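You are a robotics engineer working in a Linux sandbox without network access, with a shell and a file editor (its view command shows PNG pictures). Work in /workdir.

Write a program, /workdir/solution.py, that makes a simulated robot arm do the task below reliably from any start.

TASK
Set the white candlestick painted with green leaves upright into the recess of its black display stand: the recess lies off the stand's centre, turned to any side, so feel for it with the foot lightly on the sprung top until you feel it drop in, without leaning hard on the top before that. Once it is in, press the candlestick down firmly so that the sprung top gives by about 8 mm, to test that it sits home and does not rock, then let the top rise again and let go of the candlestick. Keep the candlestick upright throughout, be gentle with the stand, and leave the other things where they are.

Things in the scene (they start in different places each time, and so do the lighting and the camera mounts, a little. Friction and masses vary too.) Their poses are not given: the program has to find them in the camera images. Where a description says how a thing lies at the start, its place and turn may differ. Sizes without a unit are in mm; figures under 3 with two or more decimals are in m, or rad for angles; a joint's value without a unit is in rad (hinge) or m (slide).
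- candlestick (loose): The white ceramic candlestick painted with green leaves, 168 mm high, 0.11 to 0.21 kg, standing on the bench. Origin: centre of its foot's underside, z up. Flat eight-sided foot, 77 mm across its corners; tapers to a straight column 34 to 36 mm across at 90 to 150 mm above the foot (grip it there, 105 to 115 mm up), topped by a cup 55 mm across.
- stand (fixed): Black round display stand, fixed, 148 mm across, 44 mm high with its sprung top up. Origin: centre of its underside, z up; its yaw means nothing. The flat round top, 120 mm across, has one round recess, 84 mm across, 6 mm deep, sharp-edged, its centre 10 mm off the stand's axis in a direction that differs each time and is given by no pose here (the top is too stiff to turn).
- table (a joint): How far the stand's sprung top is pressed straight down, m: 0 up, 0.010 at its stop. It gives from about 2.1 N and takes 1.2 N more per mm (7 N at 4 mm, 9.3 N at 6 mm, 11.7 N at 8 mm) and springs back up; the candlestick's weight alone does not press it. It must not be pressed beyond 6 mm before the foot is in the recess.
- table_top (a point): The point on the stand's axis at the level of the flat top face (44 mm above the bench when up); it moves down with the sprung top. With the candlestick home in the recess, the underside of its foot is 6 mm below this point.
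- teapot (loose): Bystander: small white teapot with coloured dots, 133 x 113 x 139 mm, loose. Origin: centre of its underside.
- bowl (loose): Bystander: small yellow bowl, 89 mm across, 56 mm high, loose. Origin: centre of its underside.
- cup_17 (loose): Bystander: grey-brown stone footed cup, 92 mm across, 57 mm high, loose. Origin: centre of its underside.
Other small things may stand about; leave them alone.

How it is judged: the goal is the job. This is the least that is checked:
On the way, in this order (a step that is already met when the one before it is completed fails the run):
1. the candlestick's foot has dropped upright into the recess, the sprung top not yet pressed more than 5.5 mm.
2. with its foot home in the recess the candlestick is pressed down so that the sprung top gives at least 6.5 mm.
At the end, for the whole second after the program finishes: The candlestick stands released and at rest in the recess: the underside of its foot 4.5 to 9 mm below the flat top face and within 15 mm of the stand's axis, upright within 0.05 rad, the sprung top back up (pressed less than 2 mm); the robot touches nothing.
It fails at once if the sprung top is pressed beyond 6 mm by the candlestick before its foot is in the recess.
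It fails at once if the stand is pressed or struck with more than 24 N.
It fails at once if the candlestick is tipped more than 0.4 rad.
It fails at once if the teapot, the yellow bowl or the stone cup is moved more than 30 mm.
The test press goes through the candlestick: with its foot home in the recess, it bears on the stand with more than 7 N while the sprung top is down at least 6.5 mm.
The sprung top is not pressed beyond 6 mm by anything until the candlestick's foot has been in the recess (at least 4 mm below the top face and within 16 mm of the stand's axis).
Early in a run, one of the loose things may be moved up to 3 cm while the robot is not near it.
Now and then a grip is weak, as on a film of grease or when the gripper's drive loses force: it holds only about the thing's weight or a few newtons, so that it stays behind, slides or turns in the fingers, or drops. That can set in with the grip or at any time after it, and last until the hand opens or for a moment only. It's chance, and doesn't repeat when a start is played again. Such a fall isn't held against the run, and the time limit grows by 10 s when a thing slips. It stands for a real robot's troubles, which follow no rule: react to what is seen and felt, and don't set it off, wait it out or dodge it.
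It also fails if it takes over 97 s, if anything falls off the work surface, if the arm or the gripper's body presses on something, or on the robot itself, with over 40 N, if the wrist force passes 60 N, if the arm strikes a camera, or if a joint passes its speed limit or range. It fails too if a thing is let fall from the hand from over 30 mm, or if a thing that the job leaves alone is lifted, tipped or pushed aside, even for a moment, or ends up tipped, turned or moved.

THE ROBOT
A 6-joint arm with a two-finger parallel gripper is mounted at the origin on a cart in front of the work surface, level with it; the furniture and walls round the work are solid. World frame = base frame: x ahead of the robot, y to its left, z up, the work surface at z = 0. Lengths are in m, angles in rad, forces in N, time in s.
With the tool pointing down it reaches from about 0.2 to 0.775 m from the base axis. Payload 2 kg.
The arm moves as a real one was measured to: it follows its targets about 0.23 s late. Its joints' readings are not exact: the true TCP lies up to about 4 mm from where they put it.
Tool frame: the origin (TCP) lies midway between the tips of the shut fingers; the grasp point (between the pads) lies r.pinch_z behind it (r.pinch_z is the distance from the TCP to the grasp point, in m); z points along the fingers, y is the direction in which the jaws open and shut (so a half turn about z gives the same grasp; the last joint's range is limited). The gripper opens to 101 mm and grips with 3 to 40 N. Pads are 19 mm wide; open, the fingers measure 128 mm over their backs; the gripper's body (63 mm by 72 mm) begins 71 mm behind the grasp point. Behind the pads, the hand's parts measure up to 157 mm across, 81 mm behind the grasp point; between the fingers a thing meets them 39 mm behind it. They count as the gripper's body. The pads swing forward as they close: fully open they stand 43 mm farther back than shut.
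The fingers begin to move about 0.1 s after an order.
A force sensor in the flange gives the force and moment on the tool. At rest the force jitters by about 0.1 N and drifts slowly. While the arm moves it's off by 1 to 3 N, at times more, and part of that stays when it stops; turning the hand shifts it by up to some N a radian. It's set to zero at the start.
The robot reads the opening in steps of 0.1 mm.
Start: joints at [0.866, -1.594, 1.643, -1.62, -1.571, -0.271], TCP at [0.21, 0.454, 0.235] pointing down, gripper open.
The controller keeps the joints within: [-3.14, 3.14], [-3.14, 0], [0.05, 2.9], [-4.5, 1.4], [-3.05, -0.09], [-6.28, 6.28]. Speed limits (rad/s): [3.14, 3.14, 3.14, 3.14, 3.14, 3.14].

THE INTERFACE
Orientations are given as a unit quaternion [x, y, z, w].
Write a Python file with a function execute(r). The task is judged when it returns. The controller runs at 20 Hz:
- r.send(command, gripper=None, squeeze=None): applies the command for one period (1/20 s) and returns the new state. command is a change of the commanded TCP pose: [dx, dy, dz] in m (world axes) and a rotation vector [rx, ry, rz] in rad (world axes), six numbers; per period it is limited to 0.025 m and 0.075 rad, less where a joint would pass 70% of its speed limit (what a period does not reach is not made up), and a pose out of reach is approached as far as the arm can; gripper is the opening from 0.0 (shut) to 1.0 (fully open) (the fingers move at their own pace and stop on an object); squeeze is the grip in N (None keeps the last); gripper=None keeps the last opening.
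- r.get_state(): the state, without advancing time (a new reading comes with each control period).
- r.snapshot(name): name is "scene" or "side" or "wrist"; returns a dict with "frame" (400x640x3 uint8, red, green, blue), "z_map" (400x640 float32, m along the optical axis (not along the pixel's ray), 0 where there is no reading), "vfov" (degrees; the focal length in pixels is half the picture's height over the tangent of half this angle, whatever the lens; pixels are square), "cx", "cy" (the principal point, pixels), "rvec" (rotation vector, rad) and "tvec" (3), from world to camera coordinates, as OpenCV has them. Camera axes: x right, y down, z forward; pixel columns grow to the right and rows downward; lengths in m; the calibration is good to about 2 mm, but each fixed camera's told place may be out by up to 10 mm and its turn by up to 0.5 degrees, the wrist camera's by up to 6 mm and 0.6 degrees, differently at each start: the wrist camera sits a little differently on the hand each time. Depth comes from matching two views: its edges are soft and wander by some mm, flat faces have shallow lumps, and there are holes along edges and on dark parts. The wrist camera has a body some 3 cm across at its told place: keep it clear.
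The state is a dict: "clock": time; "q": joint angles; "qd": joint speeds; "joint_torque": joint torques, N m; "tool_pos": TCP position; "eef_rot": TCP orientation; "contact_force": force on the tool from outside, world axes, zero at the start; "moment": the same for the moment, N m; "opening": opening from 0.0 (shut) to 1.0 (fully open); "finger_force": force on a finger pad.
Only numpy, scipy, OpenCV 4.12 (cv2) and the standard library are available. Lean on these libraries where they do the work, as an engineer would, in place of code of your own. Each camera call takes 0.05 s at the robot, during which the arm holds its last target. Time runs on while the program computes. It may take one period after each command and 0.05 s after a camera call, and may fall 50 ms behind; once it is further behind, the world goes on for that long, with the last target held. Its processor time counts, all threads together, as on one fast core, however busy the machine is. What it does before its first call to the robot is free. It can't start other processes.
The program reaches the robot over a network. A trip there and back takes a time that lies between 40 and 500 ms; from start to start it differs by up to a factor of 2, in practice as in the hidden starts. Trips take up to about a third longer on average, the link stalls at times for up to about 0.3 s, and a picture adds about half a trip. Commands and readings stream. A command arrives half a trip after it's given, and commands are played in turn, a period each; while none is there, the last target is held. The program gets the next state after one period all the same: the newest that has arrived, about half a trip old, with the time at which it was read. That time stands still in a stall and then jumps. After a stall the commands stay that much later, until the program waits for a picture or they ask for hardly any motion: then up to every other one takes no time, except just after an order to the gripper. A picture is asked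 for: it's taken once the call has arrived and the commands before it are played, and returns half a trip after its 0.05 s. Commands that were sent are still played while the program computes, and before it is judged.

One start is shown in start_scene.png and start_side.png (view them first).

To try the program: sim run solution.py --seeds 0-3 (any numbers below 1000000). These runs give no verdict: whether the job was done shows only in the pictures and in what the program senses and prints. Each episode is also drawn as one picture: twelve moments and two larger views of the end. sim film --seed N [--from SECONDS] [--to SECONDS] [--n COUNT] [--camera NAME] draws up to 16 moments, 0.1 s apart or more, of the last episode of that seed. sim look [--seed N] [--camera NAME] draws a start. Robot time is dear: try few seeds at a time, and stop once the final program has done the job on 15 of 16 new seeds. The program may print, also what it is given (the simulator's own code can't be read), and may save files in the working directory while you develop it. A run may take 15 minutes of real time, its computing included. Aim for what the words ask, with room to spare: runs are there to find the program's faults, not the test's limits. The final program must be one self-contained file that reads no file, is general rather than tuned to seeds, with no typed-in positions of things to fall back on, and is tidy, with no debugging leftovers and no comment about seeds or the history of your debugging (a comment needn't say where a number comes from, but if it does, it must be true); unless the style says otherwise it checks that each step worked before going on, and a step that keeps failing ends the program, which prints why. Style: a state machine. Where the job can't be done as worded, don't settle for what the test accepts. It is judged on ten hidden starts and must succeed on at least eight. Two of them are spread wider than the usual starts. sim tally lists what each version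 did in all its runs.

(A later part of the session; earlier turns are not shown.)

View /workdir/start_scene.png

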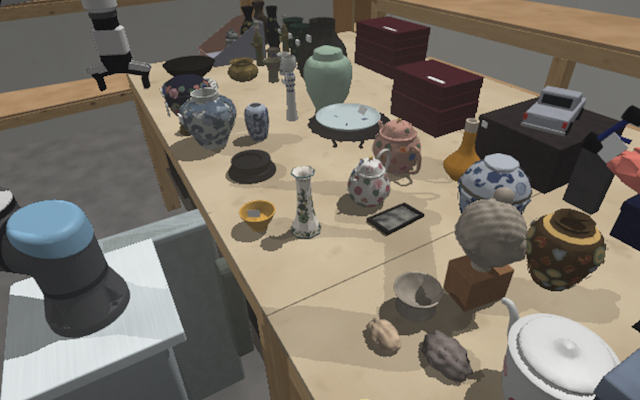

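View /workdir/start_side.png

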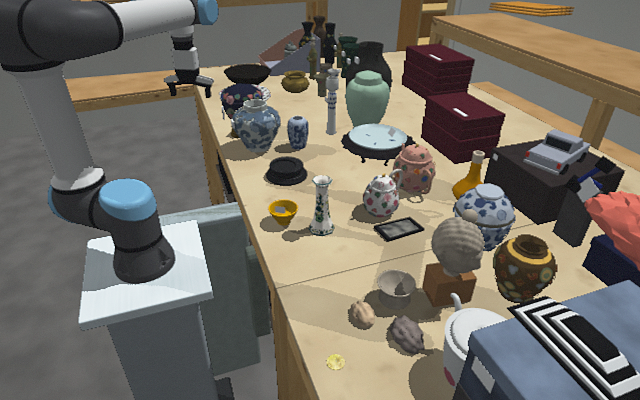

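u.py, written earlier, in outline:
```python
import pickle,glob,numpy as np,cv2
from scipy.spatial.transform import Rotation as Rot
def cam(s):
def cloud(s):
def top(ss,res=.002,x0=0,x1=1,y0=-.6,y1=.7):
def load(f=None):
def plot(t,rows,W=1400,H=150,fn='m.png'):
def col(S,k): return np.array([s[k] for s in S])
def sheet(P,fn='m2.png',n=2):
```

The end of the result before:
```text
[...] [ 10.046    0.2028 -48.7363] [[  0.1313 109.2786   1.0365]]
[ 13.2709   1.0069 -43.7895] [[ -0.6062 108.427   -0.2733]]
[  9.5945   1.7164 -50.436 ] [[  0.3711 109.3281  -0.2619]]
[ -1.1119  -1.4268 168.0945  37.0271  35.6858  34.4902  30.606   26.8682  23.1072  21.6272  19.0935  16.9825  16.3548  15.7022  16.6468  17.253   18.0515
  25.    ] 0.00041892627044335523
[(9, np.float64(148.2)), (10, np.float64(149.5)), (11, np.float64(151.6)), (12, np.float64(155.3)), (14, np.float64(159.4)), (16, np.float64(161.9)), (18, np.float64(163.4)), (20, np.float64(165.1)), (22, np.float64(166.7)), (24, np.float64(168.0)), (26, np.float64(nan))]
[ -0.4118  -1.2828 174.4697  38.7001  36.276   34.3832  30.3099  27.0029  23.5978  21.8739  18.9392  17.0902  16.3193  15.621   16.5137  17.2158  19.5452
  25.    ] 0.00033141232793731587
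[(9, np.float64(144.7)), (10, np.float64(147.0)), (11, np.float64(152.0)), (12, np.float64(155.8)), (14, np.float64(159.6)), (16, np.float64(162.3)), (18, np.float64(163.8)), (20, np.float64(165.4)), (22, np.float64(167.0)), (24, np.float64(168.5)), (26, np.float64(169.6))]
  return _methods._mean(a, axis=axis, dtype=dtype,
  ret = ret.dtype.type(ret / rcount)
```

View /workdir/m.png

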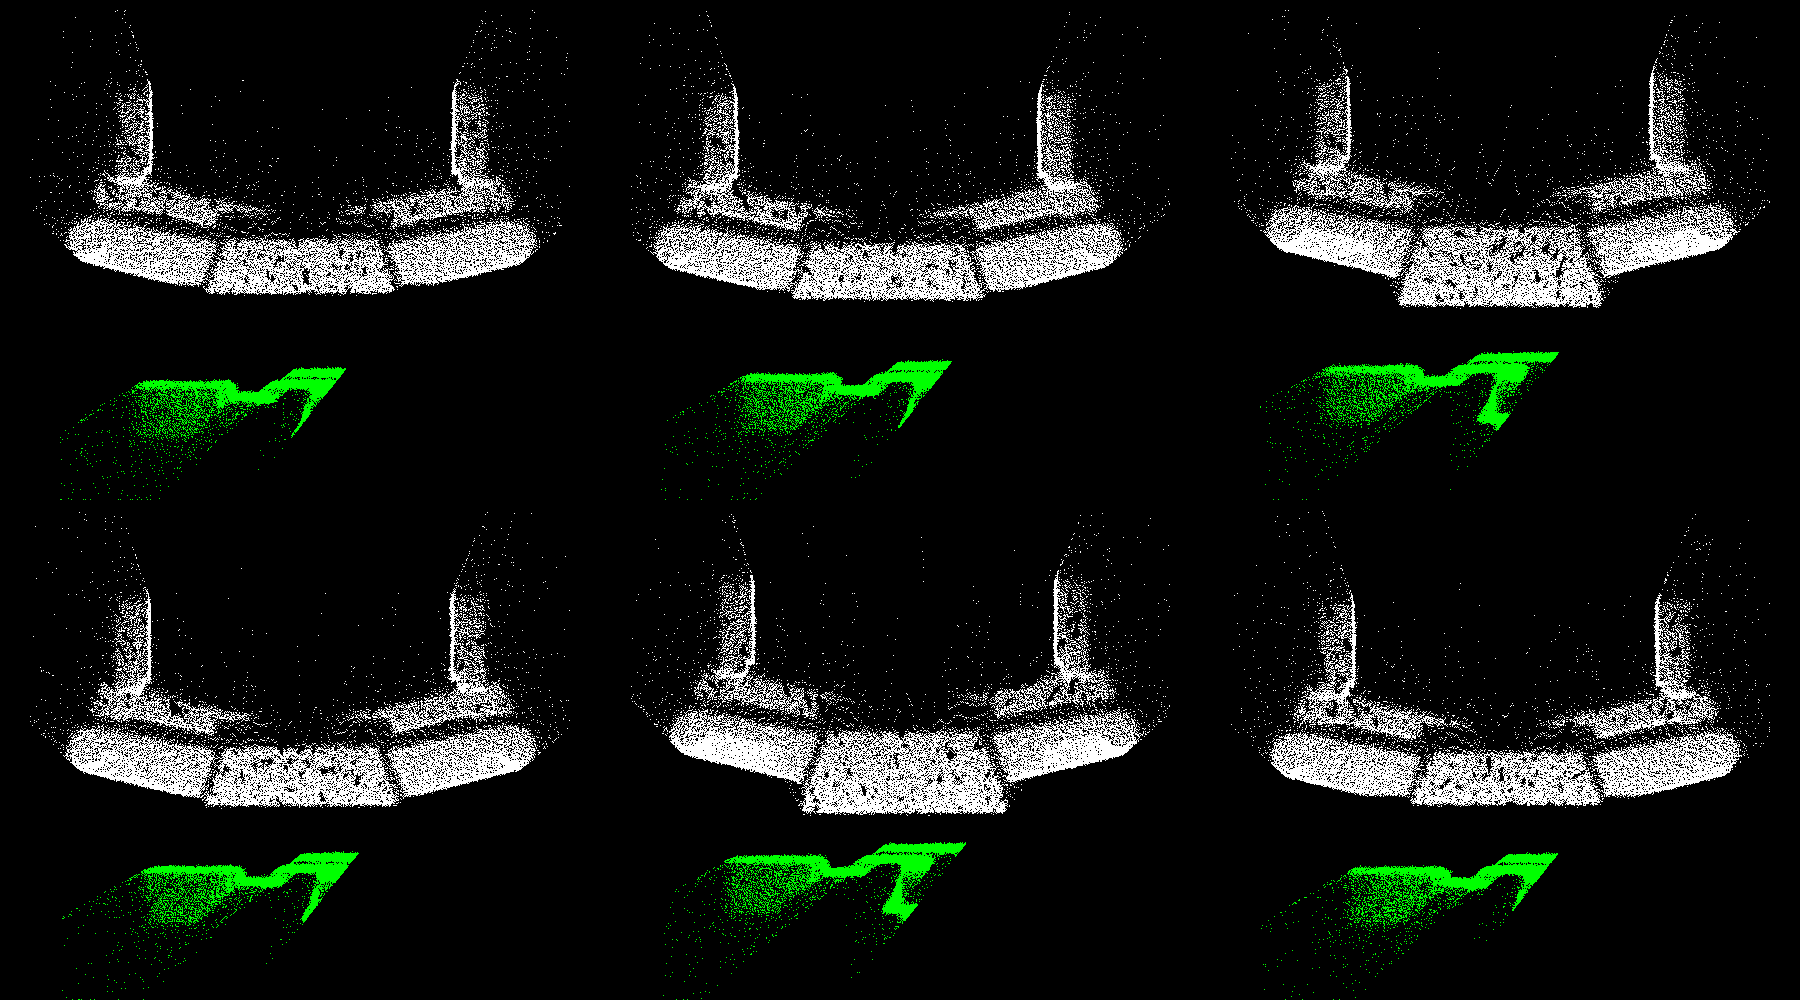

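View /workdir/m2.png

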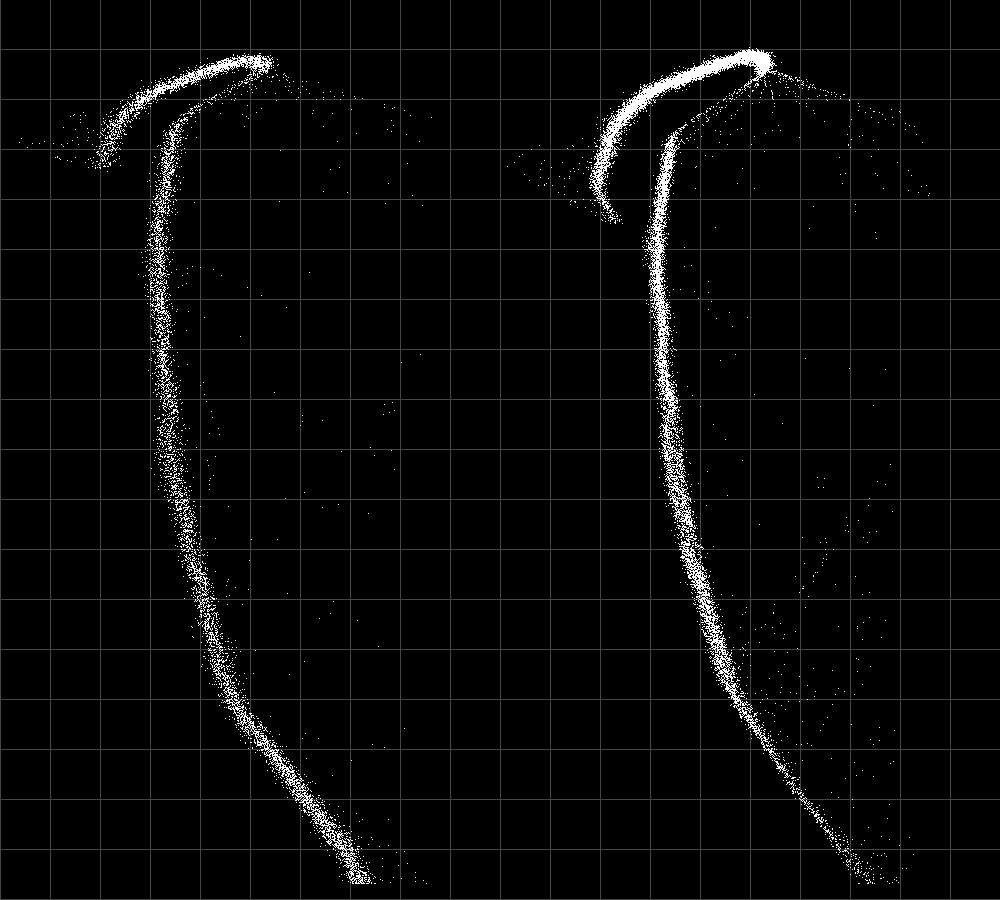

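```bash
cd /workdir; cat > solution.py <<'E'
"""Set the candlestick into the recess of its sprung stand, test-press it and let go.

SURVEY -> VIEW_STAND -> VIEW_STICK -> GRASP -> LIFT -> CARRY -> TOUCH -> SEARCH
       -> SEAT -> PRESS -> RELEASE -> VIEW_STICK -> DONE

The candlestick is gripped from the side, since its cup is in the way from above.
The cameras say which way the recess lies; the foot then slides that way lightly on
the top until it is felt to drop in. The wrist camera watches the candlestick in the
fingers: after a slip, RECOVER stands it somewhere safe and it is gripped afresh.
"""
from collections import Counter, deque, namedtuple

import cv2
import numpy as np
from scipy import ndimage
from scipy.optimize import least_squares
from scipy.spatial import cKDTree
from scipy.spatial.transform import Rotation as Rot
from scipy.special import expit

MM = 1e-3
DT = 0.05
UP = np.array([0.0, 0.0, 1.0])

# Candlestick. The section is (half-width across the flats, height) in mm, from depth pictures.
STICK_HEIGHT = 168 * MM
STICK_SECTION = [(0, 0), (36.5, 0), (36, 5), (34.4, 10), (30.4, 20), (26.9, 30), (23.4, 40),
                 (21.7, 50), (19, 70), (17, 90), (16.3, 110), (15.6, 130), (16.5, 145),
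                 (17.3, 152), (20, 157), (26.5, 165), (27, 167.5), (25, 168.6), (22, 166.8),
                 (18, 163.6), (14, 159.5), (12, 155.5), (10.5, 150), (10, 140), (0, 135)]
GRIP_HEIGHT = 110 * MM
GRIP_FORCE = 40.0
MAX_SLIDE = 45 * MM             # how far it can slide in the fingers before the cup catches

# Stand.
STAND_HEIGHT = 44 * MM
TOP_RADIUS = 60 * MM
RECESS_RADIUS = 42 * MM
RECESS_DEPTH = 6 * MM
RECESS_OFFSET = 10 * MM
SPRING_PRELOAD = 2.1
SPRING_RATE = 1.2 / MM
SEARCH_PRESS = 1.2 * MM
TEST_PRESS = 8 * MM

# Hand, in the tool frame.
HAND_PITCH = np.radians(25)     # fingers below the horizontal
HAND_SWING = np.radians(65)     # preferred heading of the fingers from the arm's radial line
FULL_OPENING = 101 * MM
PAD_SETBACK = 3 * MM            # pads stand this far back when open by the column's width
OPEN_FINGERTIP = np.array([9.5, 0.0, -46.5]) * MM   # midpoint of the tips' upper edges in depth
WRIST_CENTRE = np.array([0.0, 0.0, -0.333])
HAND_SPHERES = np.array([       # x, y, z, radius
    (0, 25, -10, 15), (0, -25, -10, 15), (0, 55, -50, 18), (0, -55, -50, 18),
    (0, 55, -95, 28), (0, -55, -95, 28), (0, 0, -115, 48), (0, 0, -170, 48), (0, 0, -220, 50),
    (0, 0, -275, 55), (0, 0, -335, 75), (85, 0, -174, 30)]) * MM
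CONTACT_MOMENT = 0.2            # about 1 N on the foot; steadier than the force reading

MAX_VISITS = 5                  # of any one state

Stick = namedtuple("Stick", "foot axis facing")     # facing: heading of one of its flats
Stand = namedtuple("Stand", "top recess")           # both centres, at the top face's level
View = namedtuple("View", "points colours bench_z tool_pos tool_rot")


class Abort(Exception):
    """The job cannot go on; the message says why."""


# ---------------------------------------------------------------- geometry

def norm(v):
    return np.linalg.norm(v, axis=-1)


def flat_distance(a, b):
    return norm((a - b)[..., :2])


def at_height(point, z):
    return np.array([point[0], point[1], z])


def heading_vector(heading):
    return np.array([np.cos(heading), np.sin(heading), 0.0])


def hand_rotation(heading):
    """Fingers along the heading and pitched down, jaws level, camera on top."""
    return Rot.from_euler("ZYZ", [heading, np.pi / 2 + HAND_PITCH, np.pi])


def tilt(axis):
    return np.arccos(np.clip(axis[2], -1, 1))


def polyline(corners, spacing):
    """Evenly spaced points along the corners."""
    corners = np.asarray(corners)
    run = np.r_[0, np.cumsum(norm(np.diff(corners, axis=0)))]
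    marks = np.linspace(0, run[-1], int(run[-1] / spacing) + 2)
    return np.column_stack([np.interp(marks, run, c) for c in corners.T])


# ---------------------------------------------------------------- vision

def camera_pose(shot):
    rot = Rot.from_rotvec(np.ravel(shot["rvec"])).inv()
    return -rot.apply(np.ravel(shot["tvec"])), rot


def world_points(shot):
    depth = shot["z_map"]
    focal = depth.shape[0] / 2 / np.tan(np.radians(shot["vfov"]) / 2)
    v, u = np.nonzero((depth > 0) & (depth < 2.0))
    rays = np.column_stack([(u - shot["cx"]) / focal, (v - shot["cy"]) / focal, np.ones(len(u))])
    pos, rot = camera_pose(shot)
    return (rays * depth[v, u, None]) @ rot.as_matrix().T + pos, shot["frame"][v, u]


def thin(points, count):
    return points[::len(points) // count + 1]


def level(points, pivot):
    """Turn the points about the pivot so that the bench is level; also return its height."""
    near = thin(points[(np.abs(points[:, 2]) < 0.025) & (flat_distance(points, pivot) < 0.45)], 4000)
    if len(near) < 200:
        raise Abort("the bench is not in view")
    basis = np.column_stack([near[:, :2] - pivot[:2], np.ones(len(near))])
    plane = np.array([0, 0, np.median(near[:, 2])])
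    for band in (10 * MM, 5 * MM, 3 * MM, 2 * MM):
        on = np.abs(near[:, 2] - basis @ plane) < band
        plane = np.linalg.lstsq(basis[on], near[on, 2], rcond=None)[0]
    turn = Rot.from_rotvec([-plane[1], plane[0], 0]).as_matrix()
    return (points - pivot) @ turn.T + pivot, plane[2]


def raster(points, cell, origin, size):
    """Number of points in each cell of a square grid, and each point's cell."""
    cells = np.clip(((points[:, :2] - origin) / cell).astype(int), 0, size - 1)
    counts = np.bincount(cells @ [size, 1], minlength=size * size).reshape(size, size)
    return counts, tuple(cells.T)


def solid_points(points):
    """One point per well-filled 1 cm voxel above the bench; stray depth pixels drop out."""
    points = points[(points[:, 2] > 0.015) & (points[:, 2] < 0.4) & (norm(points) < 1.1)]
    keys = np.floor(points / 0.01).astype(np.int64) @ [1 << 20, 1 << 10, 1]
    _, first, counts = np.unique(keys, return_index=True, return_counts=True)
    return points[first[counts >= 4]]


class StickModel:
    """The candlestick's eight-sided surface, as a signed distance to fit to depth points."""
    CELL = 0.25 * MM
    MARGIN = 60 * MM

    def __init__(self):
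        outline = np.array(STICK_SECTION) * MM
        outline = np.vstack([outline, outline[::-1] * [-1, 1]])
        mask = np.zeros((1200, 640), np.uint8)
        cv2.fillPoly(mask, [np.round((outline + self.MARGIN) / self.CELL).astype(np.int32)], 1)
        self.field = self.CELL * (ndimage.distance_transform_edt(1 - mask)
                                  - ndimage.distance_transform_edt(mask))

    def distances(self, pose, points):
        """pose: the axis point at grip height (3), the tilt (2) and the facing."""
        local = (points - pose[:3]) @ Rot.from_rotvec([pose[3], pose[4], 0]).as_matrix()
        off_flat = (np.arctan2(local[:, 1], local[:, 0]) - pose[5] + np.pi / 8) % (np.pi / 4) - np.pi / 8
        section = np.array([local[:, 2] + GRIP_HEIGHT, norm(local[:, :2]) * np.cos(off_flat)])
        return ndimage.map_coordinates(self.field, (section + self.MARGIN) / self.CELL,
                                       order=1, mode="nearest")

    def fit(self, points, guess, tolerance=1.5 * MM):
        """Refine the guess; return it with the share of the points that lie on its surface."""
        if len(points) < 100:
            return guess, 0.0
        points = thin(points, 1500)
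        pose = np.r_[guess.foot + GRIP_HEIGHT * guess.axis, np.cross(UP, guess.axis)[:2], guess.facing]

        def refine(start, loss, scale):
            return least_squares(self.distances, start, args=(points,), loss=loss, f_scale=scale,
                                 x_scale=[MM, MM, MM, 0.02, 0.02, 0.2], ftol=1e-4, max_nfev=20).x

        pose = refine(pose, "cauchy", 2 * tolerance)
        facings = [np.r_[pose[:5], f] for f in np.linspace(0, np.pi / 4, 8, endpoint=False)]
        pose = min(facings, key=lambda p: np.minimum(np.abs(self.distances(p, points)), tolerance).sum())
        pose = refine(pose, "cauchy", tolerance / 2)
        axis = Rot.from_rotvec([pose[3], pose[4], 0]).apply(UP)
        share = np.mean(np.abs(self.distances(pose, points)) < tolerance)
        return Stick(pose[:3] - GRIP_HEIGHT * axis, axis, pose[5]), share

    def find(self, points, floor_z, tolerance=1.5 * MM):
        """The candlestick standing at about floor_z, or None: small things of its height are tried."""
        height = points[:, 2] - floor_z
        tall = points[(height > STICK_HEIGHT - 0.018) & (height < 0.3)]
        counts, cells = raster(tall, 6 * MM, -1.0, 334)
        labels = ndimage.label(counts > 1, np.ones((3, 3)))[0][cells]
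        best, best_share = None, 0.6
        for label in np.unique(labels[labels > 0]):
            cup = tall[labels == label]
            low, high = np.percentile(cup, [2, 98], axis=0)
            if len(cup) < 40 or abs(high[2] - floor_z - STICK_HEIGHT) > 0.012 or max(high - low) > 0.08:
                continue
            guess = Stick(at_height((low + high) / 2, floor_z), UP, 0.0)
            body = points[(flat_distance(points, guess.foot) < 0.045) & (height > 0.012) & (height < 0.2)]
            stick, share = self.fit(body, guess, tolerance)
            if share > best_share:
                best, best_share = stick, share
        return best


def find_stand_roughly(points, colours):
    """Centre of the best dark disc of the stand's height and size, or None."""
    cell = 6 * MM
    at_top = np.abs(points[:, 2] - STAND_HEIGHT + RECESS_DEPTH / 2) < 8 * MM
    dark = points[at_top & (colours.max(axis=1) < 110) & (np.ptp(colours, axis=1) < 30)]
    filled = (raster(dark, cell, -1.0, 334)[0] > 0).astype(np.float32)
    radius = norm(np.dstack(np.mgrid[-17:18, -17:18])) * cell
    disc, ring = radius < TOP_RADIUS, (radius > 0.08) & (radius < 0.1)
    score = cv2.filter2D(filled, -1, disc / disc.sum() - ring / ring.sum())
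    peak = np.unravel_index(np.argmax(score), score.shape)
    return np.r_[(np.array(peak) + 0.5) * cell - 1.0, STAND_HEIGHT] if score[peak] > 0.35 else None


def measure_stand(view, guess, eye):
    """The top face and its recess in a wrist view taken from the point eye, or None."""
    height = view.points[:, 2] - view.bench_z
    top = view.points[(flat_distance(view.points, guess) < 0.1)
                      & (np.abs(height - STAND_HEIGHT + RECESS_DEPTH / 2) < 6.5 * MM)]
    cell, origin = 2 * MM, guess[:2] - 0.11
    mask = (raster(top, cell, origin, 110)[0] > 0).astype(np.uint8)
    mask = cv2.morphologyEx(mask, cv2.MORPH_CLOSE, np.ones((3, 3)))
    mask = cv2.morphologyEx(mask, cv2.MORPH_OPEN, np.ones((5, 5)))
    contours = cv2.findContours(mask, cv2.RETR_EXTERNAL, cv2.CHAIN_APPROX_NONE)[0]
    if not contours:
        return None
    edge = (max(contours, key=cv2.contourArea)[:, 0, ::-1] + 0.5) * cell + origin
    centre = least_squares(lambda c: norm(edge - c) - TOP_RADIUS, edge.mean(axis=0),
                           loss="cauchy", f_scale=2 * MM, x_scale=MM).x
    face = thin(top[norm(top[:, :2] - centre) < TOP_RADIUS - 3 * MM], 4000)
    if len(face) < 500:
        return None
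    face_z = np.percentile(face[:, 2], 80)
    # The near rim hides a strip of the recess's floor, so there the rim is where the rays cross it.
    crossing = eye + (face - eye) * ((face_z - eye[2]) / (face[:, 2] - eye[2]))[:, None]

    def misfit(recess):
        radius = np.maximum(flat_distance(face, recess), flat_distance(crossing, recess))
        return recess[2] - RECESS_DEPTH * expit((RECESS_RADIUS - radius) / MM) - face[:, 2]

    floor = face[face[:, 2] <= np.percentile(face[:, 2], 40)]
    fit = least_squares(misfit, at_height(floor.mean(axis=0), face_z), loss="soft_l1", f_scale=MM, x_scale=MM)
    if np.median(np.abs(fit.fun)) > 1.5 * MM or abs(norm(fit.x[:2] - centre) - RECESS_OFFSET) > 5 * MM:
        return None
    return Stand(at_height(centre, fit.x[2]), fit.x)


class WristCamera:
    """Wrist views, with the mounting error taken out by the open fingertips and the bench."""

    def __init__(self, r):
        self.r = r
        shot, state = r.snapshot("wrist"), r.get_state()
        to_tool = Rot.from_quat(state["eef_rot"]).inv()
        pos, rot = camera_pose(shot)
        self.mount_pos, self.mount_rot = to_tool.apply(pos - state["tool_pos"]), to_tool * rot
        points = to_tool.apply(world_points(shot)[0] - state["tool_pos"])
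        tips = []
        for side in (-1, 1):
            finger = points[(np.abs(points - [0, side * 0.062, -0.048]) < [0.04, 0.027, 0.027]).all(axis=1)]
            if len(finger) < 100:
                raise Abort("the wrist camera does not see the fingers")
            upper = finger[finger[:, 0] > np.percentile(finger[:, 0], 80) - 4 * MM]
            end = np.percentile(upper[:, 2], 98)
            tips.append(at_height(np.median(upper[upper[:, 2] > end - 15 * MM], axis=0), end))
        self.shift = OPEN_FINGERTIP - np.mean(tips, axis=0)

    def view(self):
        shot = self.r.snapshot("wrist")
        pos, rot = camera_pose(shot)
        tool_rot = rot * self.mount_rot.inv()
        tool_pos = pos - tool_rot.apply(self.mount_pos)
        points, colours = world_points(shot)
        points, bench_z = level(points + tool_rot.apply(self.shift), tool_pos)
        return View(points, colours, bench_z, tool_pos, tool_rot)

    def eye(self, view):
        return view.tool_pos + view.tool_rot.apply(self.mount_pos + self.shift)


# ---------------------------------------------------------------- arm

class Arm:
    """Keeps the commanded pose and the latest readings, which lag behind it."""

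    def __init__(self, r):
        self.r = r
        self.state = r.get_state()
        self.pos = np.array(self.state["tool_pos"])
        self.rot = Rot.from_quat(self.state["eef_rot"])
        self.readings = deque([self.state], maxlen=8)
        self.zero = {"contact_force": np.zeros(3), "moment": np.zeros(3)}

    @property
    def clock(self):
        return self.state["clock"]

    @property
    def true_pos(self):
        return np.array(self.state["tool_pos"])

    def send(self, pos=None, rot=None, **grip):
        pos = self.pos if pos is None else np.array(pos)
        rot = self.rot if rot is None else rot
        self.state = self.r.send(np.r_[pos - self.pos, (rot * self.rot.inv()).as_rotvec()], **grip)
        self.pos, self.rot = pos, rot
        if self.clock > self.readings[-1]["clock"]:
            self.readings.append(self.state)

    def recent(self, key, count):
        return np.array([reading[key] for reading in self.readings][-count:])

    def wait(self, seconds, until=lambda: False):
        end = self.clock + seconds
        while self.clock < end and not until():
            self.send()

    def move(self, pos, rot=None, speed=0.25, settle=True):
        """Smooth straight move; speed is the peak."""
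        start_pos, start_rot = self.pos, self.rot
        turn = np.zeros(3) if rot is None else (rot * start_rot.inv()).as_rotvec()
        length = norm(pos - start_pos)
        steps = int(np.ceil(max(np.pi / 2 * max(length / speed, norm(turn) / 0.9), 0.3) / DT))
        for share in (1 - np.cos(np.linspace(0, np.pi, steps + 1)[1:])) / 2:
            self.send(start_pos + share * (pos - start_pos), Rot.from_rotvec(share * turn) * start_rot)
        if settle:
            self.settle(np.clip(length / 2, 0.4 * MM, 1.5 * MM))

    def settle(self, tolerance=1.5 * MM):
        """Wait until the arm has caught up with its commands and is still."""
        self.wait(1.6, lambda: norm(self.true_pos - self.pos) < tolerance
                  and norm(np.ptp(self.recent("tool_pos", 4), axis=0)) < 0.15 * MM)
        if norm(self.true_pos - self.pos) > 10 * MM:
            raise Abort("the arm does not reach its target")

    def creep(self, path, stop, lead):
        """Follow the path, a point per period, until stop() holds; return whether it did.

        The command never runs more than lead ahead of the readings, which bounds the
        overshoot however slow the link is.
        """
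        sag = self.pos - self.true_pos

        def lag():
            return norm(self.pos - sag - self.true_pos)

        for point in path:
            self.wait(2.0, lambda: stop() or lag() < lead)
            if stop():
                return True
            self.send(point)
        self.wait(1.5, lambda: stop() or lag() < 0.3 * MM)
        return stop()

    def tare(self):
        self.wait(0.3)
        self.zero = {key: self.recent(key, 6).mean(axis=0) for key in self.zero}

    def load(self, key, count):
        """Mean of the last readings of force or moment since the tare."""
        return self.recent(key, count).mean(axis=0) - self.zero[key]

    def touching(self):
        return norm(self.load("moment", 1)) > CONTACT_MOMENT

    def touch_down(self, reach, lead):
        """Lower until contact; return the TCP height and upward force there, or None."""
        self.tare()
        if self.creep(polyline([self.pos, self.pos - reach * UP], 0.005 * DT), self.touching, lead):
            return self.true_pos[2], self.load("contact_force", 1)[2]
        return None

    def open(self):
        self.send(gripper=1.0)
        self.wait(3.0, lambda: self.state["opening"] > 0.95)
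        return self.state["opening"] > 0.95

    def close(self):
        """Shut the fingers; return the width at which they stop."""
        self.send(gripper=0.0, squeeze=GRIP_FORCE)
        self.wait(3.0, lambda: self.state["opening"] < 0.8 and np.ptp(self.recent("opening", 5)) < 0.003)
        return self.state["opening"] * FULL_OPENING


# ---------------------------------------------------------------- the job

class Job:
    """Each state is a method that does its step, checks it and returns the next state."""

    def __init__(self, r):
        self.model = StickModel()
        self.r = r
        self.arm = Arm(r)
        self.camera = WristCamera(r)
        self.pinch = np.array([0, 0, -r.pinch_z - PAD_SETBACK])     # column's axis, tool frame
        self.obstacles = np.empty((0, 3))
        self.stick = None           # where the candlestick was last seen standing
        self.stand = None
        self.bench_spot = None      # where it was picked up, so a free place to put it back
        self.held = None            # its foot and axis in the tool frame, now ...
        self.first_held = None      # ... and just after the grasp
        self.stick_heading = self.stand_heading = None
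        self.route = deque()        # what is left of the search, as places of the foot
        self.top_z = self.floor_z = None    # foot heights felt on the top and in the recess
        self.misses = 0
        self.on_stand = self.seated = self.tested = False
        self.trouble = "no fault noted"

    def run(self):
        state, visits = self.survey, Counter()
        while state is not None:
            name = state.__name__.upper()
            visits[name] += 1
            if visits[name] > MAX_VISITS:
                raise Abort(f"{name} keeps failing: {self.trouble}")
            print(f"{self.arm.clock:5.1f} s  {name}")
            state = state()

    def retry(self, state, trouble):
        self.trouble = trouble
        print(f"         {trouble}")
        return state

    # ---- planning

    def note_obstacles(self, points):
        self.obstacles = np.vstack([self.obstacles, solid_points(points)])
        self.obstacles = self.obstacles[flat_distance(self.obstacles, self.stick.foot) > 0.07]

    def clearance(self, poses, spheres=HAND_SPHERES):
        centres = np.array([pos + rot.apply(spheres[:, :3]) for pos, rot in poses])
        return (cKDTree(self.obstacles).query(centres)[0] - spheres[:, 3]).min()

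    def grip_pose(self, foot, heading, axis=UP):
        rot = hand_rotation(heading)
        return foot + GRIP_HEIGHT * axis - rot.apply(self.pinch), rot

    @staticmethod
    def stick_view_pose(foot, heading):
        return foot - 0.09 * heading_vector(heading) + 0.15 * UP, hand_rotation(heading)

    @staticmethod
    def stand_view_pose(top, heading):
        return top - 0.11 * heading_vector(heading) + 0.19 * UP, hand_rotation(heading)

    def choose_heading(self, foot, facing=None):
        """A heading for the hand at this foot with room for hand and arm, on the flats if possible."""
        preferred = np.arctan2(foot[1], foot[0]) + HAND_SWING
        options = [(preferred + swing, 0.5) for swing in np.radians(np.arange(-30, 41, 10))]
        if facing is not None:
            nearest = facing + np.round((preferred - facing) / (np.pi / 4)) * np.pi / 4
            options += [(nearest + k * np.pi / 4, 0.0) for k in (-1, 0, 1)]

        def cost(option):
            heading, handicap = option
            poses = [self.grip_pose(foot, heading), self.stick_view_pose(foot, heading)]
            reach = np.array([norm((pos + rot.apply(WRIST_CENTRE))[:2]) for pos, rot in poses])
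            cramped = max(0, 0.035 - self.clearance(poses))
            awkward = max(0, 0.30 - reach.min(), reach.max() - 0.72)
            return handicap + abs(heading - preferred) + 100 * cramped + 30 * awkward

        return min(options, key=cost)[0]

    def carry_to(self, foot, heading):
        """Rise and cross to above foot, high enough to clear everything even after a slide."""
        start = self.arm.pos
        goal, rot = self.grip_pose(foot, heading)
        turn = (rot * self.arm.rot.inv()).as_rotvec()
        down = rot.inv().apply(-UP)
        radius = 0.06
        spheres = np.vstack([HAND_SPHERES + [0, 0, 0, 0.02]] + [
            np.r_[self.pinch + drop * down, radius] for drop in (0.05, GRIP_HEIGHT + MAX_SLIDE - 0.045)])
        lowest = self.grip_pose(self.stand.top + (MAX_SLIDE + 8 * MM) * UP, heading)[0][2]
        for z in np.arange(lowest, lowest + 0.25, 0.01):
            poses = [(at_height(start + s * (goal - start), z), Rot.from_rotvec(s * turn) * self.arm.rot)
                     for s in np.linspace(0, 1, 20)]
            if self.clearance(poses, spheres) > 0:
                break
        else:
            raise Abort("no clear way to carry the candlestick")
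        self.arm.move(at_height(start, z), speed=0.15, settle=False)
        self.arm.move(at_height(goal, z), rot, speed=0.2)

    # ---- the candlestick in the hand

    def foot_offset(self):
        return self.arm.rot.apply(self.held.foot)

    def foot(self):
        return self.arm.pos + self.foot_offset()

    def move_foot(self, foot, speed, straighten=False):
        rot = self.arm.rot
        if straighten:
            rot = Rot.from_rotvec(np.cross(rot.apply(self.held.axis), UP)) * rot
        self.arm.move(foot - rot.apply(self.held.foot), rot, speed)

    def fit_in_hand(self, guess):
        """Fit the candlestick between the fingers, from a guess in the tool frame; None if absent."""
        view = self.camera.view()
        points = view.points[(view.colours.max(axis=1) > 60) & (norm(view.points - view.tool_pos) < 0.13)]
        x, y, z = view.tool_rot.inv().apply(points - view.tool_pos).T
        on_hand = ((np.abs(x) < 0.024) & ((np.abs(y) > 0.019) | (z < -0.052))) | ((x < 0.04) & (z < -0.085))
        foot, axis = view.tool_pos + view.tool_rot.apply(guess.foot), view.tool_rot.apply(guess.axis)
        points = points[~on_hand & (norm(np.cross(points - foot, axis)) < 0.05) & (points[:, 2] > foot[2] + 0.03)]
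        best, best_share = None, 0.5
        for slide in np.array([0, 15, 30, 42, -15, -30]) * MM:
            stick, share = self.model.fit(points, Stick(foot - slide * axis, axis, 0.0))
            if share > best_share:
                best, best_share = stick, share
            if best_share > 0.85:
                break
        if best is None:
            return None
        to_tool = view.tool_rot.inv()
        return Stick(to_tool.apply(best.foot - view.tool_pos), to_tool.apply(best.axis), 0.0)

    def grip_fault(self):
        """Look at the held candlestick anew; say what is wrong with the grip, if anything."""
        held = self.fit_in_hand(self.held) or self.fit_in_hand(self.held)
        if held is None:
            raise Abort("the candlestick is no longer between the fingers")
        self.held = held
        slide = abs((held.foot - self.first_held.foot) @ held.axis)
        turn = norm(held.axis - self.first_held.axis)
        if slide > 3 * MM or turn > 0.035:
            return f"the candlestick slid {slide / MM:.0f} mm and turned {turn:.2f} rad in the fingers"
        if self.arm.state["finger_force"] < GRIP_FORCE / 3:
            return "the grip has lost its force"
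        return None

    def in_recess(self, foot, axis):
        return (flat_distance(foot, self.stand.recess) < 12 * MM and tilt(axis) < 0.04
                and foot[2] < self.stand.top[2] - 3.5 * MM)

    def feel_stand(self, reach):
        """Lower the foot onto the stand; return its height with the top just unpressed, or None."""
        contact = self.arm.touch_down(reach, lead=1.5 * MM)
        if contact is None:
            return None
        z, force = contact
        return z + self.foot_offset()[2] + np.clip((force - SPRING_PRELOAD) / SPRING_RATE, 0, 1.5 * MM)

    # ---- states

    def survey(self):
        """Find the candlestick, the stand and the obstacles with the fixed cameras."""
        clouds = []
        for name in ("scene", "side"):
            points, colours = world_points(self.r.snapshot(name))
            keep = ((norm(points[:, :2]) < 1.0) & (points[:, 0] > 0.15) & (points[:, 2] > -0.03)
                    & ((flat_distance(points, self.arm.pos) > 0.15) | (points[:, 2] < self.arm.pos[2] - 0.02)))
            points, bench_z = level(points[keep], np.array([0.5, 0.0, 0.0]))
            clouds.append((points - bench_z * UP, colours[keep]))
        points, colours = (np.vstack(part) for part in zip(*clouds))
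        in_reach = norm(points[:, :2]) < 0.88
        top = find_stand_roughly(points[in_reach], colours[in_reach])
        self.stick = self.model.find(clouds[0][0], 0.0, 4 * MM) or self.model.find(clouds[1][0], 0.0, 4 * MM)
        if top is None or self.stick is None:
            return self.retry(self.survey, f"the {'stand' if top is None else 'candlestick'} is not seen")
        self.stand = Stand(top, None)
        self.note_obstacles(points)
        self.stand_heading = self.choose_heading(top)
        self.arm.move(self.arm.pos + 0.06 * UP, settle=False)
        return self.view_stand

    def view_stand(self):
        """Measure the stand from close by, with the hand turned as it will be for the placing."""
        self.arm.move(*self.stand_view_pose(self.stand.top, self.stand_heading), speed=0.35)
        view = self.camera.view()
        stand = measure_stand(view, self.stand.top, self.camera.eye(view))
        if stand is None:
            self.stand_heading += 0.1
            return self.retry(self.view_stand, "the stand's top and recess are not made out")
        self.stand = stand
        self.stick_heading = self.choose_heading(self.stick.foot)
        pos, rot = self.stick_view_pose(self.stick.foot, self.stick_heading)
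        self.arm.move(at_height(pos, self.arm.pos[2] + 0.04), rot, speed=0.35, settle=False)
        return self.view_stick

    def view_stick(self):
        """Look at the standing candlestick: either the job is done or it is to be gripped."""
        heading = self.stand_heading if self.on_stand else self.stick_heading
        self.arm.move(*self.stick_view_pose(self.stick.foot, heading), speed=0.15)
        view = self.camera.view()
        floor_z = self.stand.top[2] - RECESS_DEPTH if self.on_stand else view.bench_z
        stick = self.model.find(view.points[flat_distance(view.points, self.stick.foot) < 0.12], floor_z)
        if stick is None or tilt(stick.axis) > 0.2:
            return self.retry(self.view_stick, "the candlestick is not seen standing")
        self.stick = stick
        self.seated = self.on_stand and self.in_recess(stick.foot, stick.axis)
        self.tested &= self.seated
        if self.tested:
            print(f"Done: the foot is {(self.stand.top[2] - stick.foot[2]) / MM:.1f} mm below the top face, "
                  f"tilt {tilt(stick.axis):.3f} rad.")
            return None
        if not self.on_stand:
            self.bench_spot = stick.foot
            self.note_obstacles(view.points[norm(view.points - self.camera.eye(view)) > 0.2])
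            self.stick_heading = self.choose_heading(stick.foot, stick.facing)
        return self.grasp

    def grasp(self):
        """Close on the column and note how the candlestick sits in the hand."""
        heading = self.stand_heading if self.on_stand else self.stick_heading
        self.arm.move(*self.grip_pose(self.stick.foot, heading, self.stick.axis), speed=0.12)
        to_tool = self.arm.rot.inv()
        expected = Stick(to_tool.apply(self.stick.foot - self.arm.pos), to_tool.apply(self.stick.axis), 0.0)
        seen = self.fit_in_hand(expected)
        if seen is None or norm(seen.foot - expected.foot) > 5 * MM:
            return self.retry(self.view_stick, "the candlestick is not where it was seen")
        width = self.arm.close()
        self.held = self.first_held = self.fit_in_hand(seen)
        if self.held is None or not 26 * MM < width < 42 * MM or self.arm.state["finger_force"] < GRIP_FORCE / 3:
            return self.retry(self.release, "the fingers have no firm hold of the column")
        return self.lift

    def lift(self):
        """Raise the candlestick a little and see that it comes along."""
        self.arm.move(self.arm.pos + (4 if self.seated else 12) * MM * UP, speed=0.04)
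        fault = self.grip_fault()
        if fault:
            return self.retry(self.recover, fault)
        if self.seated:
            self.top_z = self.stand.top[2]
            return self.seat
        return self.carry

    def carry(self):
        self.carry_to(self.stand.top, self.stand_heading)
        self.on_stand = True
        fault = self.grip_fault()
        return self.retry(self.recover, fault) if fault else self.touch

    def touch(self):
        """Rest the foot lightly on the top face, short of the recess, to feel the face's height."""
        top, recess = self.stand
        start = recess + (top - recess) / norm(top - recess) * (RECESS_OFFSET + 3 * MM * self.misses)
        for height, speed in ((22 * MM, 0.08), (6 * MM, 0.04)):
            self.move_foot(start + height * UP, speed, straighten=True)
            fault = self.grip_fault()
            if fault:
                return self.retry(self.recover, fault)
        self.top_z = self.feel_stand(self.foot()[2] - top[2] + 3.5 * MM)
        if self.top_z is None or self.top_z > top[2] + 4 * MM:
            self.misses += 1
            self.move_foot(self.foot() + 15 * MM * UP, 0.04)
            return self.retry(self.touch, "the top face is not felt where it was seen")
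        # Straight to where the recess was seen, then in widening rings about that place.
        rings = [recess + radius * heading_vector(angle)
                 for radius in (4 * MM, 8 * MM) for angle in np.linspace(0, 2 * np.pi, 17)]
        self.route = deque([recess] + rings)
        return self.search

    def search(self):
        """Slide the foot lightly over the top until the support under it is felt to go."""
        arm = self.arm
        z = self.top_z - SEARCH_PRESS
        self.move_foot(at_height(self.foot(), z), 0.01)
        arm.wait(0.2)
        support = arm.load("contact_force", 5)[2]

        def dropped():
            return arm.load("contact_force", 3)[2] < 0.4 * support

        def blocked():
            return norm(arm.load("contact_force", 3)[:2]) > support + 1.5

        while self.route:
            goal = at_height(self.route[0], z) - self.foot_offset()
            way = goal - arm.pos
            if arm.creep(polyline([arm.pos, goal], 0.005 * DT), lambda: dropped() or blocked(), lead=2 * MM):
                if not blocked():
                    # The foot has only just cleared the rim: go on a little, to stand off the wall.
                    arm.move(at_height(arm.true_pos + 2 * MM * way / max(norm(way), MM), goal[2]), speed=0.01)
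                return self.seat
            self.route.popleft()
            if len(self.route) % 11 == 1:
                fault = self.grip_fault()
                if fault:
                    return self.retry(self.recover, fault)
        self.move_foot(self.foot() + 15 * MM * UP, 0.04)
        return self.retry(self.touch, "the recess is not felt")

    def seat(self):
        """Lower the foot to the recess's floor and check that it lies the recess's depth down."""
        arm = self.arm
        arm.settle()
        sideways = at_height(arm.load("contact_force", 4), 0)
        if not self.seated and norm(sideways) > 2.0:
            arm.move(arm.true_pos + 1.5 * MM * sideways / norm(sideways), speed=0.01)
        fault = self.grip_fault()
        if fault:
            return self.retry(self.recover, fault)
        self.floor_z = self.feel_stand(self.foot()[2] - self.top_z + RECESS_DEPTH + 3 * MM)
        arm.settle()
        fault = self.grip_fault()
        if fault:
            return self.retry(self.recover, fault)
        if self.floor_z is not None and self.top_z - self.floor_z > RECESS_DEPTH - 2 * MM:
            print(f"         the foot dropped {(self.top_z - self.floor_z) / MM:.1f} mm")
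            self.seated = True
            return self.press
        self.seated = False
        self.move_foot(at_height(self.foot(), self.top_z + 3 * MM), 0.02)
        if not self.route:
            return self.retry(self.touch, "the foot is not in the recess")
        arm.tare()
        return self.retry(self.search, "the foot is not in the recess yet")

    def press(self):
        """Press the top down by the test depth, see that nothing rocks or slips, and let it rise."""
        arm = self.arm
        wanted = SPRING_PRELOAD + SPRING_RATE * TEST_PRESS
        self.move_foot(at_height(self.foot(), self.floor_z - TEST_PRESS), 0.012)
        arm.wait(0.3)
        shortfall = (wanted - arm.load("contact_force", 6)[2]) / SPRING_RATE
        arm.move(arm.pos - np.clip(shortfall, -MM, MM) * UP, speed=0.01)
        arm.wait(0.5)
        force = arm.load("contact_force", 8)[2]
        fault = self.grip_fault()
        give = self.floor_z - arm.true_pos[2] - self.foot_offset()[2]
        lean = tilt(arm.rot.apply(self.held.axis))
        print(f"         the top gave {give / MM:.1f} mm under {force:.1f} N, tilt {lean:.3f} rad")
        self.tested = force > wanted - 1.5 and give > TEST_PRESS - 1.2 * MM and lean < 0.03
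        self.move_foot(at_height(self.foot(), self.floor_z), 0.015)
        if not self.tested:
            return self.retry(self.release, fault or "the test press was not firm and steady")
        return self.release

    def recover(self):
        """After a slip, stand the candlestick where it can be let go: the recess or the bench."""
        arm = self.arm
        foot, axis = self.foot(), arm.rot.apply(self.held.axis)
        if self.on_stand and not self.in_recess(foot, axis):
            self.carry_to(self.bench_spot, self.stick_heading)
            self.on_stand = self.seated = False
            self.grip_fault()
        rest = at_height(foot, self.stand.top[2] - RECESS_DEPTH) if self.on_stand else self.bench_spot
        for height, speed in ((50 * MM, 0.1), (20 * MM, 0.06), (4 * MM, 0.03)):
            if self.foot()[2] > rest[2] + height + 2 * MM:
                self.move_foot(rest + height * UP, speed, straighten=True)
                self.grip_fault()
        gap = self.foot()[2] - rest[2]
        if gap > 1.5 * MM:
            contact = arm.touch_down(gap + 3 * MM, lead=0.8 * MM)
            if contact is not None:
                arm.move(at_height(arm.pos, contact[0]), speed=0.01)
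        return self.release

    def release(self):
        if not self.arm.open():
            return self.retry(self.release, "the gripper does not open")
        if self.held is not None:
            self.stick = Stick(self.foot(), UP, 0.0)
        self.held = None
        return self.view_stick


def execute(r):
    try:
        Job(r).run()
    except Abort as reason:
        print(f"Stopped: {reason}.")
E
cat > t4.py <<'E'
from u import *
import solution as s,time
M=s.StickModel()
class R:
    pinch_z=.015
    def __init__(s,D):s.D=D
    def snapshot(s,n):return s.D[n]
    def get_state(s):return s.D['s']
    def send(s,*a,**k):return s.D['s']
for f in sorted(glob.glob('d/start*')):
    J=s.Job(R(pickle.load(open(f,'rb'))));t=time.time();n=J.survey()
    print(n.__name__,round(time.time()-t,2),J.camera.shift*1000,J.stick,J.stand.top,np.degrees([J.stand_heading,J.choose_heading(J.stick.foot)]).round())
    if abs(J.stand.top[0]-.613)<.02:K=J
S,P=load()
for i in (2,3):
    K.r.D['wrist']=P[i];t=time.time();v=K.camera.view();print(s.measure_stand(v,K.stand.top,K.camera.eye(v)),v.bench_z,time.time()-t)
K.r.D['wrist']=P[5];t=time.time();v=K.camera.view();st=M.find(v.points[s.flat_distance(v.points,K.stick.foot)<.12],v.bench_z);print(st,v.bench_z,time.time()-t)
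R0=s.hand_rotation(0);g=s.Stick(K.pinch-R0.inv().apply([0,0,.11]),R0.inv().apply([0,0,1]),0)
of=K.model.fit
def ff(*a):
    o=of(*a);print('   share %.2f'%o[1],end='');return o
K.model.fit=ff
for i in range(6,len(P)):
    if P[i]['name']=='wrist':
        K.r.D['wrist']=P[i];t=time.time();h=K.fit_in_hand(g);print(i,R0.apply(h.foot)*1000,R0.apply(h.axis),round(time.time()-t,2))
E
OMP_NUM_THREADS=1 python3 t4.py
```

```text
view_stand 0.98 [ 4.477  -0.9931  0.2878] Stick(foot=array([ 0.4744, -0.123 , -0.0017]), axis=array([ 0.0036, -0.0007,  1.    ]), facing=np.float64(0.14473309378108476)) [0.431 0.191 0.044] [89. 50.]
view_stand 0.93 [2.1852 4.0324 1.1818] Stick(foot=array([ 0.5245, -0.158 , -0.0006]), axis=array([ 0.0024, -0.0018,  1.    ]), facing=np.float64(0.16707448417265677)) [0.617 0.215 0.044] [84. 48.]
view_stand 0.92 [-0.5152  0.0797 -3.5922] Stick(foot=array([ 0.5454, -0.0426, -0.0002]), axis=array([ 0.0095, -0.0028,  1.    ]), facing=np.float64(0.18845882931966088)) [0.455 0.215 0.044] [90. 61.]
view_stand 1.01 [-0.546  -0.2028  2.2363] Stick(foot=array([ 0.4607, -0.1153, -0.0004]), axis=array([0.0052, 0.0094, 0.9999]), facing=np.float64(0.39588015737579163)) [0.533 0.191 0.044] [85. 51.]
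view_stand 0.9 [-3.7709 -1.0069 -2.7105] Stick(foot=array([ 0.4756, -0.0223, -0.001 ]), axis=array([ 0.0023, -0.0135,  0.9999]), facing=np.float64(0.0073256709324897844)) [0.473 0.197 0.044] [88. 62.]
view_stand 1.15 [-0.0945 -1.7164  3.936 ] Stick(foot=array([ 0.5259, -0.2607, -0.0007]), axis=array([-0.0021,  0.001 ,  1.    ]), facing=np.float64(0.19309838662988696)) [0.485 0.233 0.044] [91. 39.]
Stand(top=array([0.6154, 0.224 , 0.0435]), recess=array([0.6251, 0.2201, 0.0435])) -0.00042866729310600933 0.3452417850494385
Stand(top=array([0.6158, 0.2239, 0.0437]), recess=array([0.625 , 0.2203, 0.0437])) -0.0003338234715906258 0.288973331451416
Stick(foot=array([ 0.5444, -0.1713, -0.0004]), axis=array([ 0.0026, -0.0034,  1.    ]), facing=np.float64(0.17332501854895702)) -0.0004897828960470014 0.21428680419921875
   share 0.976 [ -14.4849   -4.3153 -102.7963] [-0.0014 -0.0011  1.    ] 0.29
   share 0.967 [ -12.9791    0.7806 -103.1117] [ 0.0013 -0.0039  1.    ] 0.22
   share 0.969 [ -12.6893    0.6705 -103.1175] [-0.0008 -0.0026  1.    ] 0.23
   share 0.9710 [ -12.7484    0.4414 -103.1533] [-0.0004 -0.0012  1.    ] 0.21
   share 0.9513 [ -12.9057    0.715  -103.1006] [ 0.001  -0.0033  1.    ] 0.22
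   share 0.9614 [ -12.9563    0.8062 -103.1225] [ 0.0019 -0.0041  1.    ] 0.22
   share 0.9615 [ -12.3995    0.5501 -103.0749] [-0.0031 -0.0018  1.    ] 0.23
   share 0.9616 [ -13.0679    0.6829 -103.0577] [ 0.0027 -0.003   1.    ] 0.22
   share 0.9717 [ -12.5784    0.2961 -103.0606] [-0.0017  0.      1.    ] 0.23
   share 0.9618 [ -12.9394    0.7891 -103.0778] [ 0.0014 -0.0043  1.    ] 0.29
   share 0.9619 [ -12.6006    0.6231 -103.0139] [-0.0014 -0.0028  1.    ] 0.29
   share 0.9620 [ -12.8164    0.6082 -103.1242] [-0.0001 -0.0026  1.    ] 0.24
```

```bash
cd /workdir; cat solution.py log.py > dev.py; sim run dev.py --seeds 1-3
```

```text
seed 1: ran (39.77 s, 1.14 s of it while the program computed)
  peaks (forces smoothed over 0.04 s; joint_speed as a share of its limit): {'wrist_N': 10.4, 'joint_speed': 0.47}
  printed:
    d/run_9870997596.pk
      0.1 s  SURVEY
      1.3 s  VIEW_STAND
      6.4 s  VIEW_STICK
      8.5 s  GRASP
     12.3 s  LIFT
     13.7 s  CARRY
     18.9 s  TOUCH
     24.1 s  SEARCH
     27.1 s  SEAT
             the foot dropped 6.0 mm
     29.4 s  PRESS
             the top gave 7.9 mm under 11.6 N, tilt 0.006 rad
     35.4 s  RELEASE
     36.2 s  VIEW_STICK
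    Done: the foot is 5.9 mm below the top face, tilt 0.000 rad.
seed 2: ran (41.28 s, 1.37 s of it while the program computed)
  peaks (forces smoothed over 0.04 s; joint_speed as a share of its limit): {'wrist_N': 0.83, 'joint_speed': 0.68}
  printed:
    d/run_9871033347.pk
      0.3 s  SURVEY
      1.4 s  VIEW_STAND
      6.6 s  VIEW_STICK
      9.5 s  GRASP
             the candlestick is not where it was seen
     13.2 s  VIEW_STICK
     16.3 s  GRASP
             the candlestick is not where it was seen
     19.7 s  VIEW_STICK
     22.9 s  GRASP
             the candlestick is not where it was seen
     26.4 s  VIEW_STICK
     29.5 s  GRASP
             the candlestick is not where it was seen
     33.0 s  VIEW_STICK
     36.1 s  GRASP
             the candlestick is not where it was seen
    Stopped: VIEW_STICK keeps failing: the candlestick is not where it was seen.
seed 3: ran (38.61 s, 0.88 s of it while the program computed)
  peaks (forces smoothed over 0.04 s; joint_speed as a share of its limit): {'wrist_N': 9.47, 'joint_speed': 0.59}
  printed:
    d/run_9871069469.pk
      0.2 s  SURVEY
      1.2 s  VIEW_STAND
      5.7 s  VIEW_STICK
      7.8 s  GRASP
     11.6 s  LIFT
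     13.0 s  CARRY
     17.9 s  TOUCH
     23.3 s  SEARCH
     26.3 s  SEAT
             the foot dropped 6.0 mm
     28.4 s  PRESS
             the top gave 7.6 mm under 11.8 N, tilt 0.004 rad
     34.3 s  RELEASE
     35.0 s  VIEW_STICK
    Done: the foot is 5.8 mm below the top face, tilt 0.001 rad.
seed 1 drawn, picture: /workdir/pics/film_10_1.png
seed 2 drawn, picture: /workdir/pics/film_10_2.png
seed 3 drawn, picture: /workdir/pics/film_10_3.png
3 run
```

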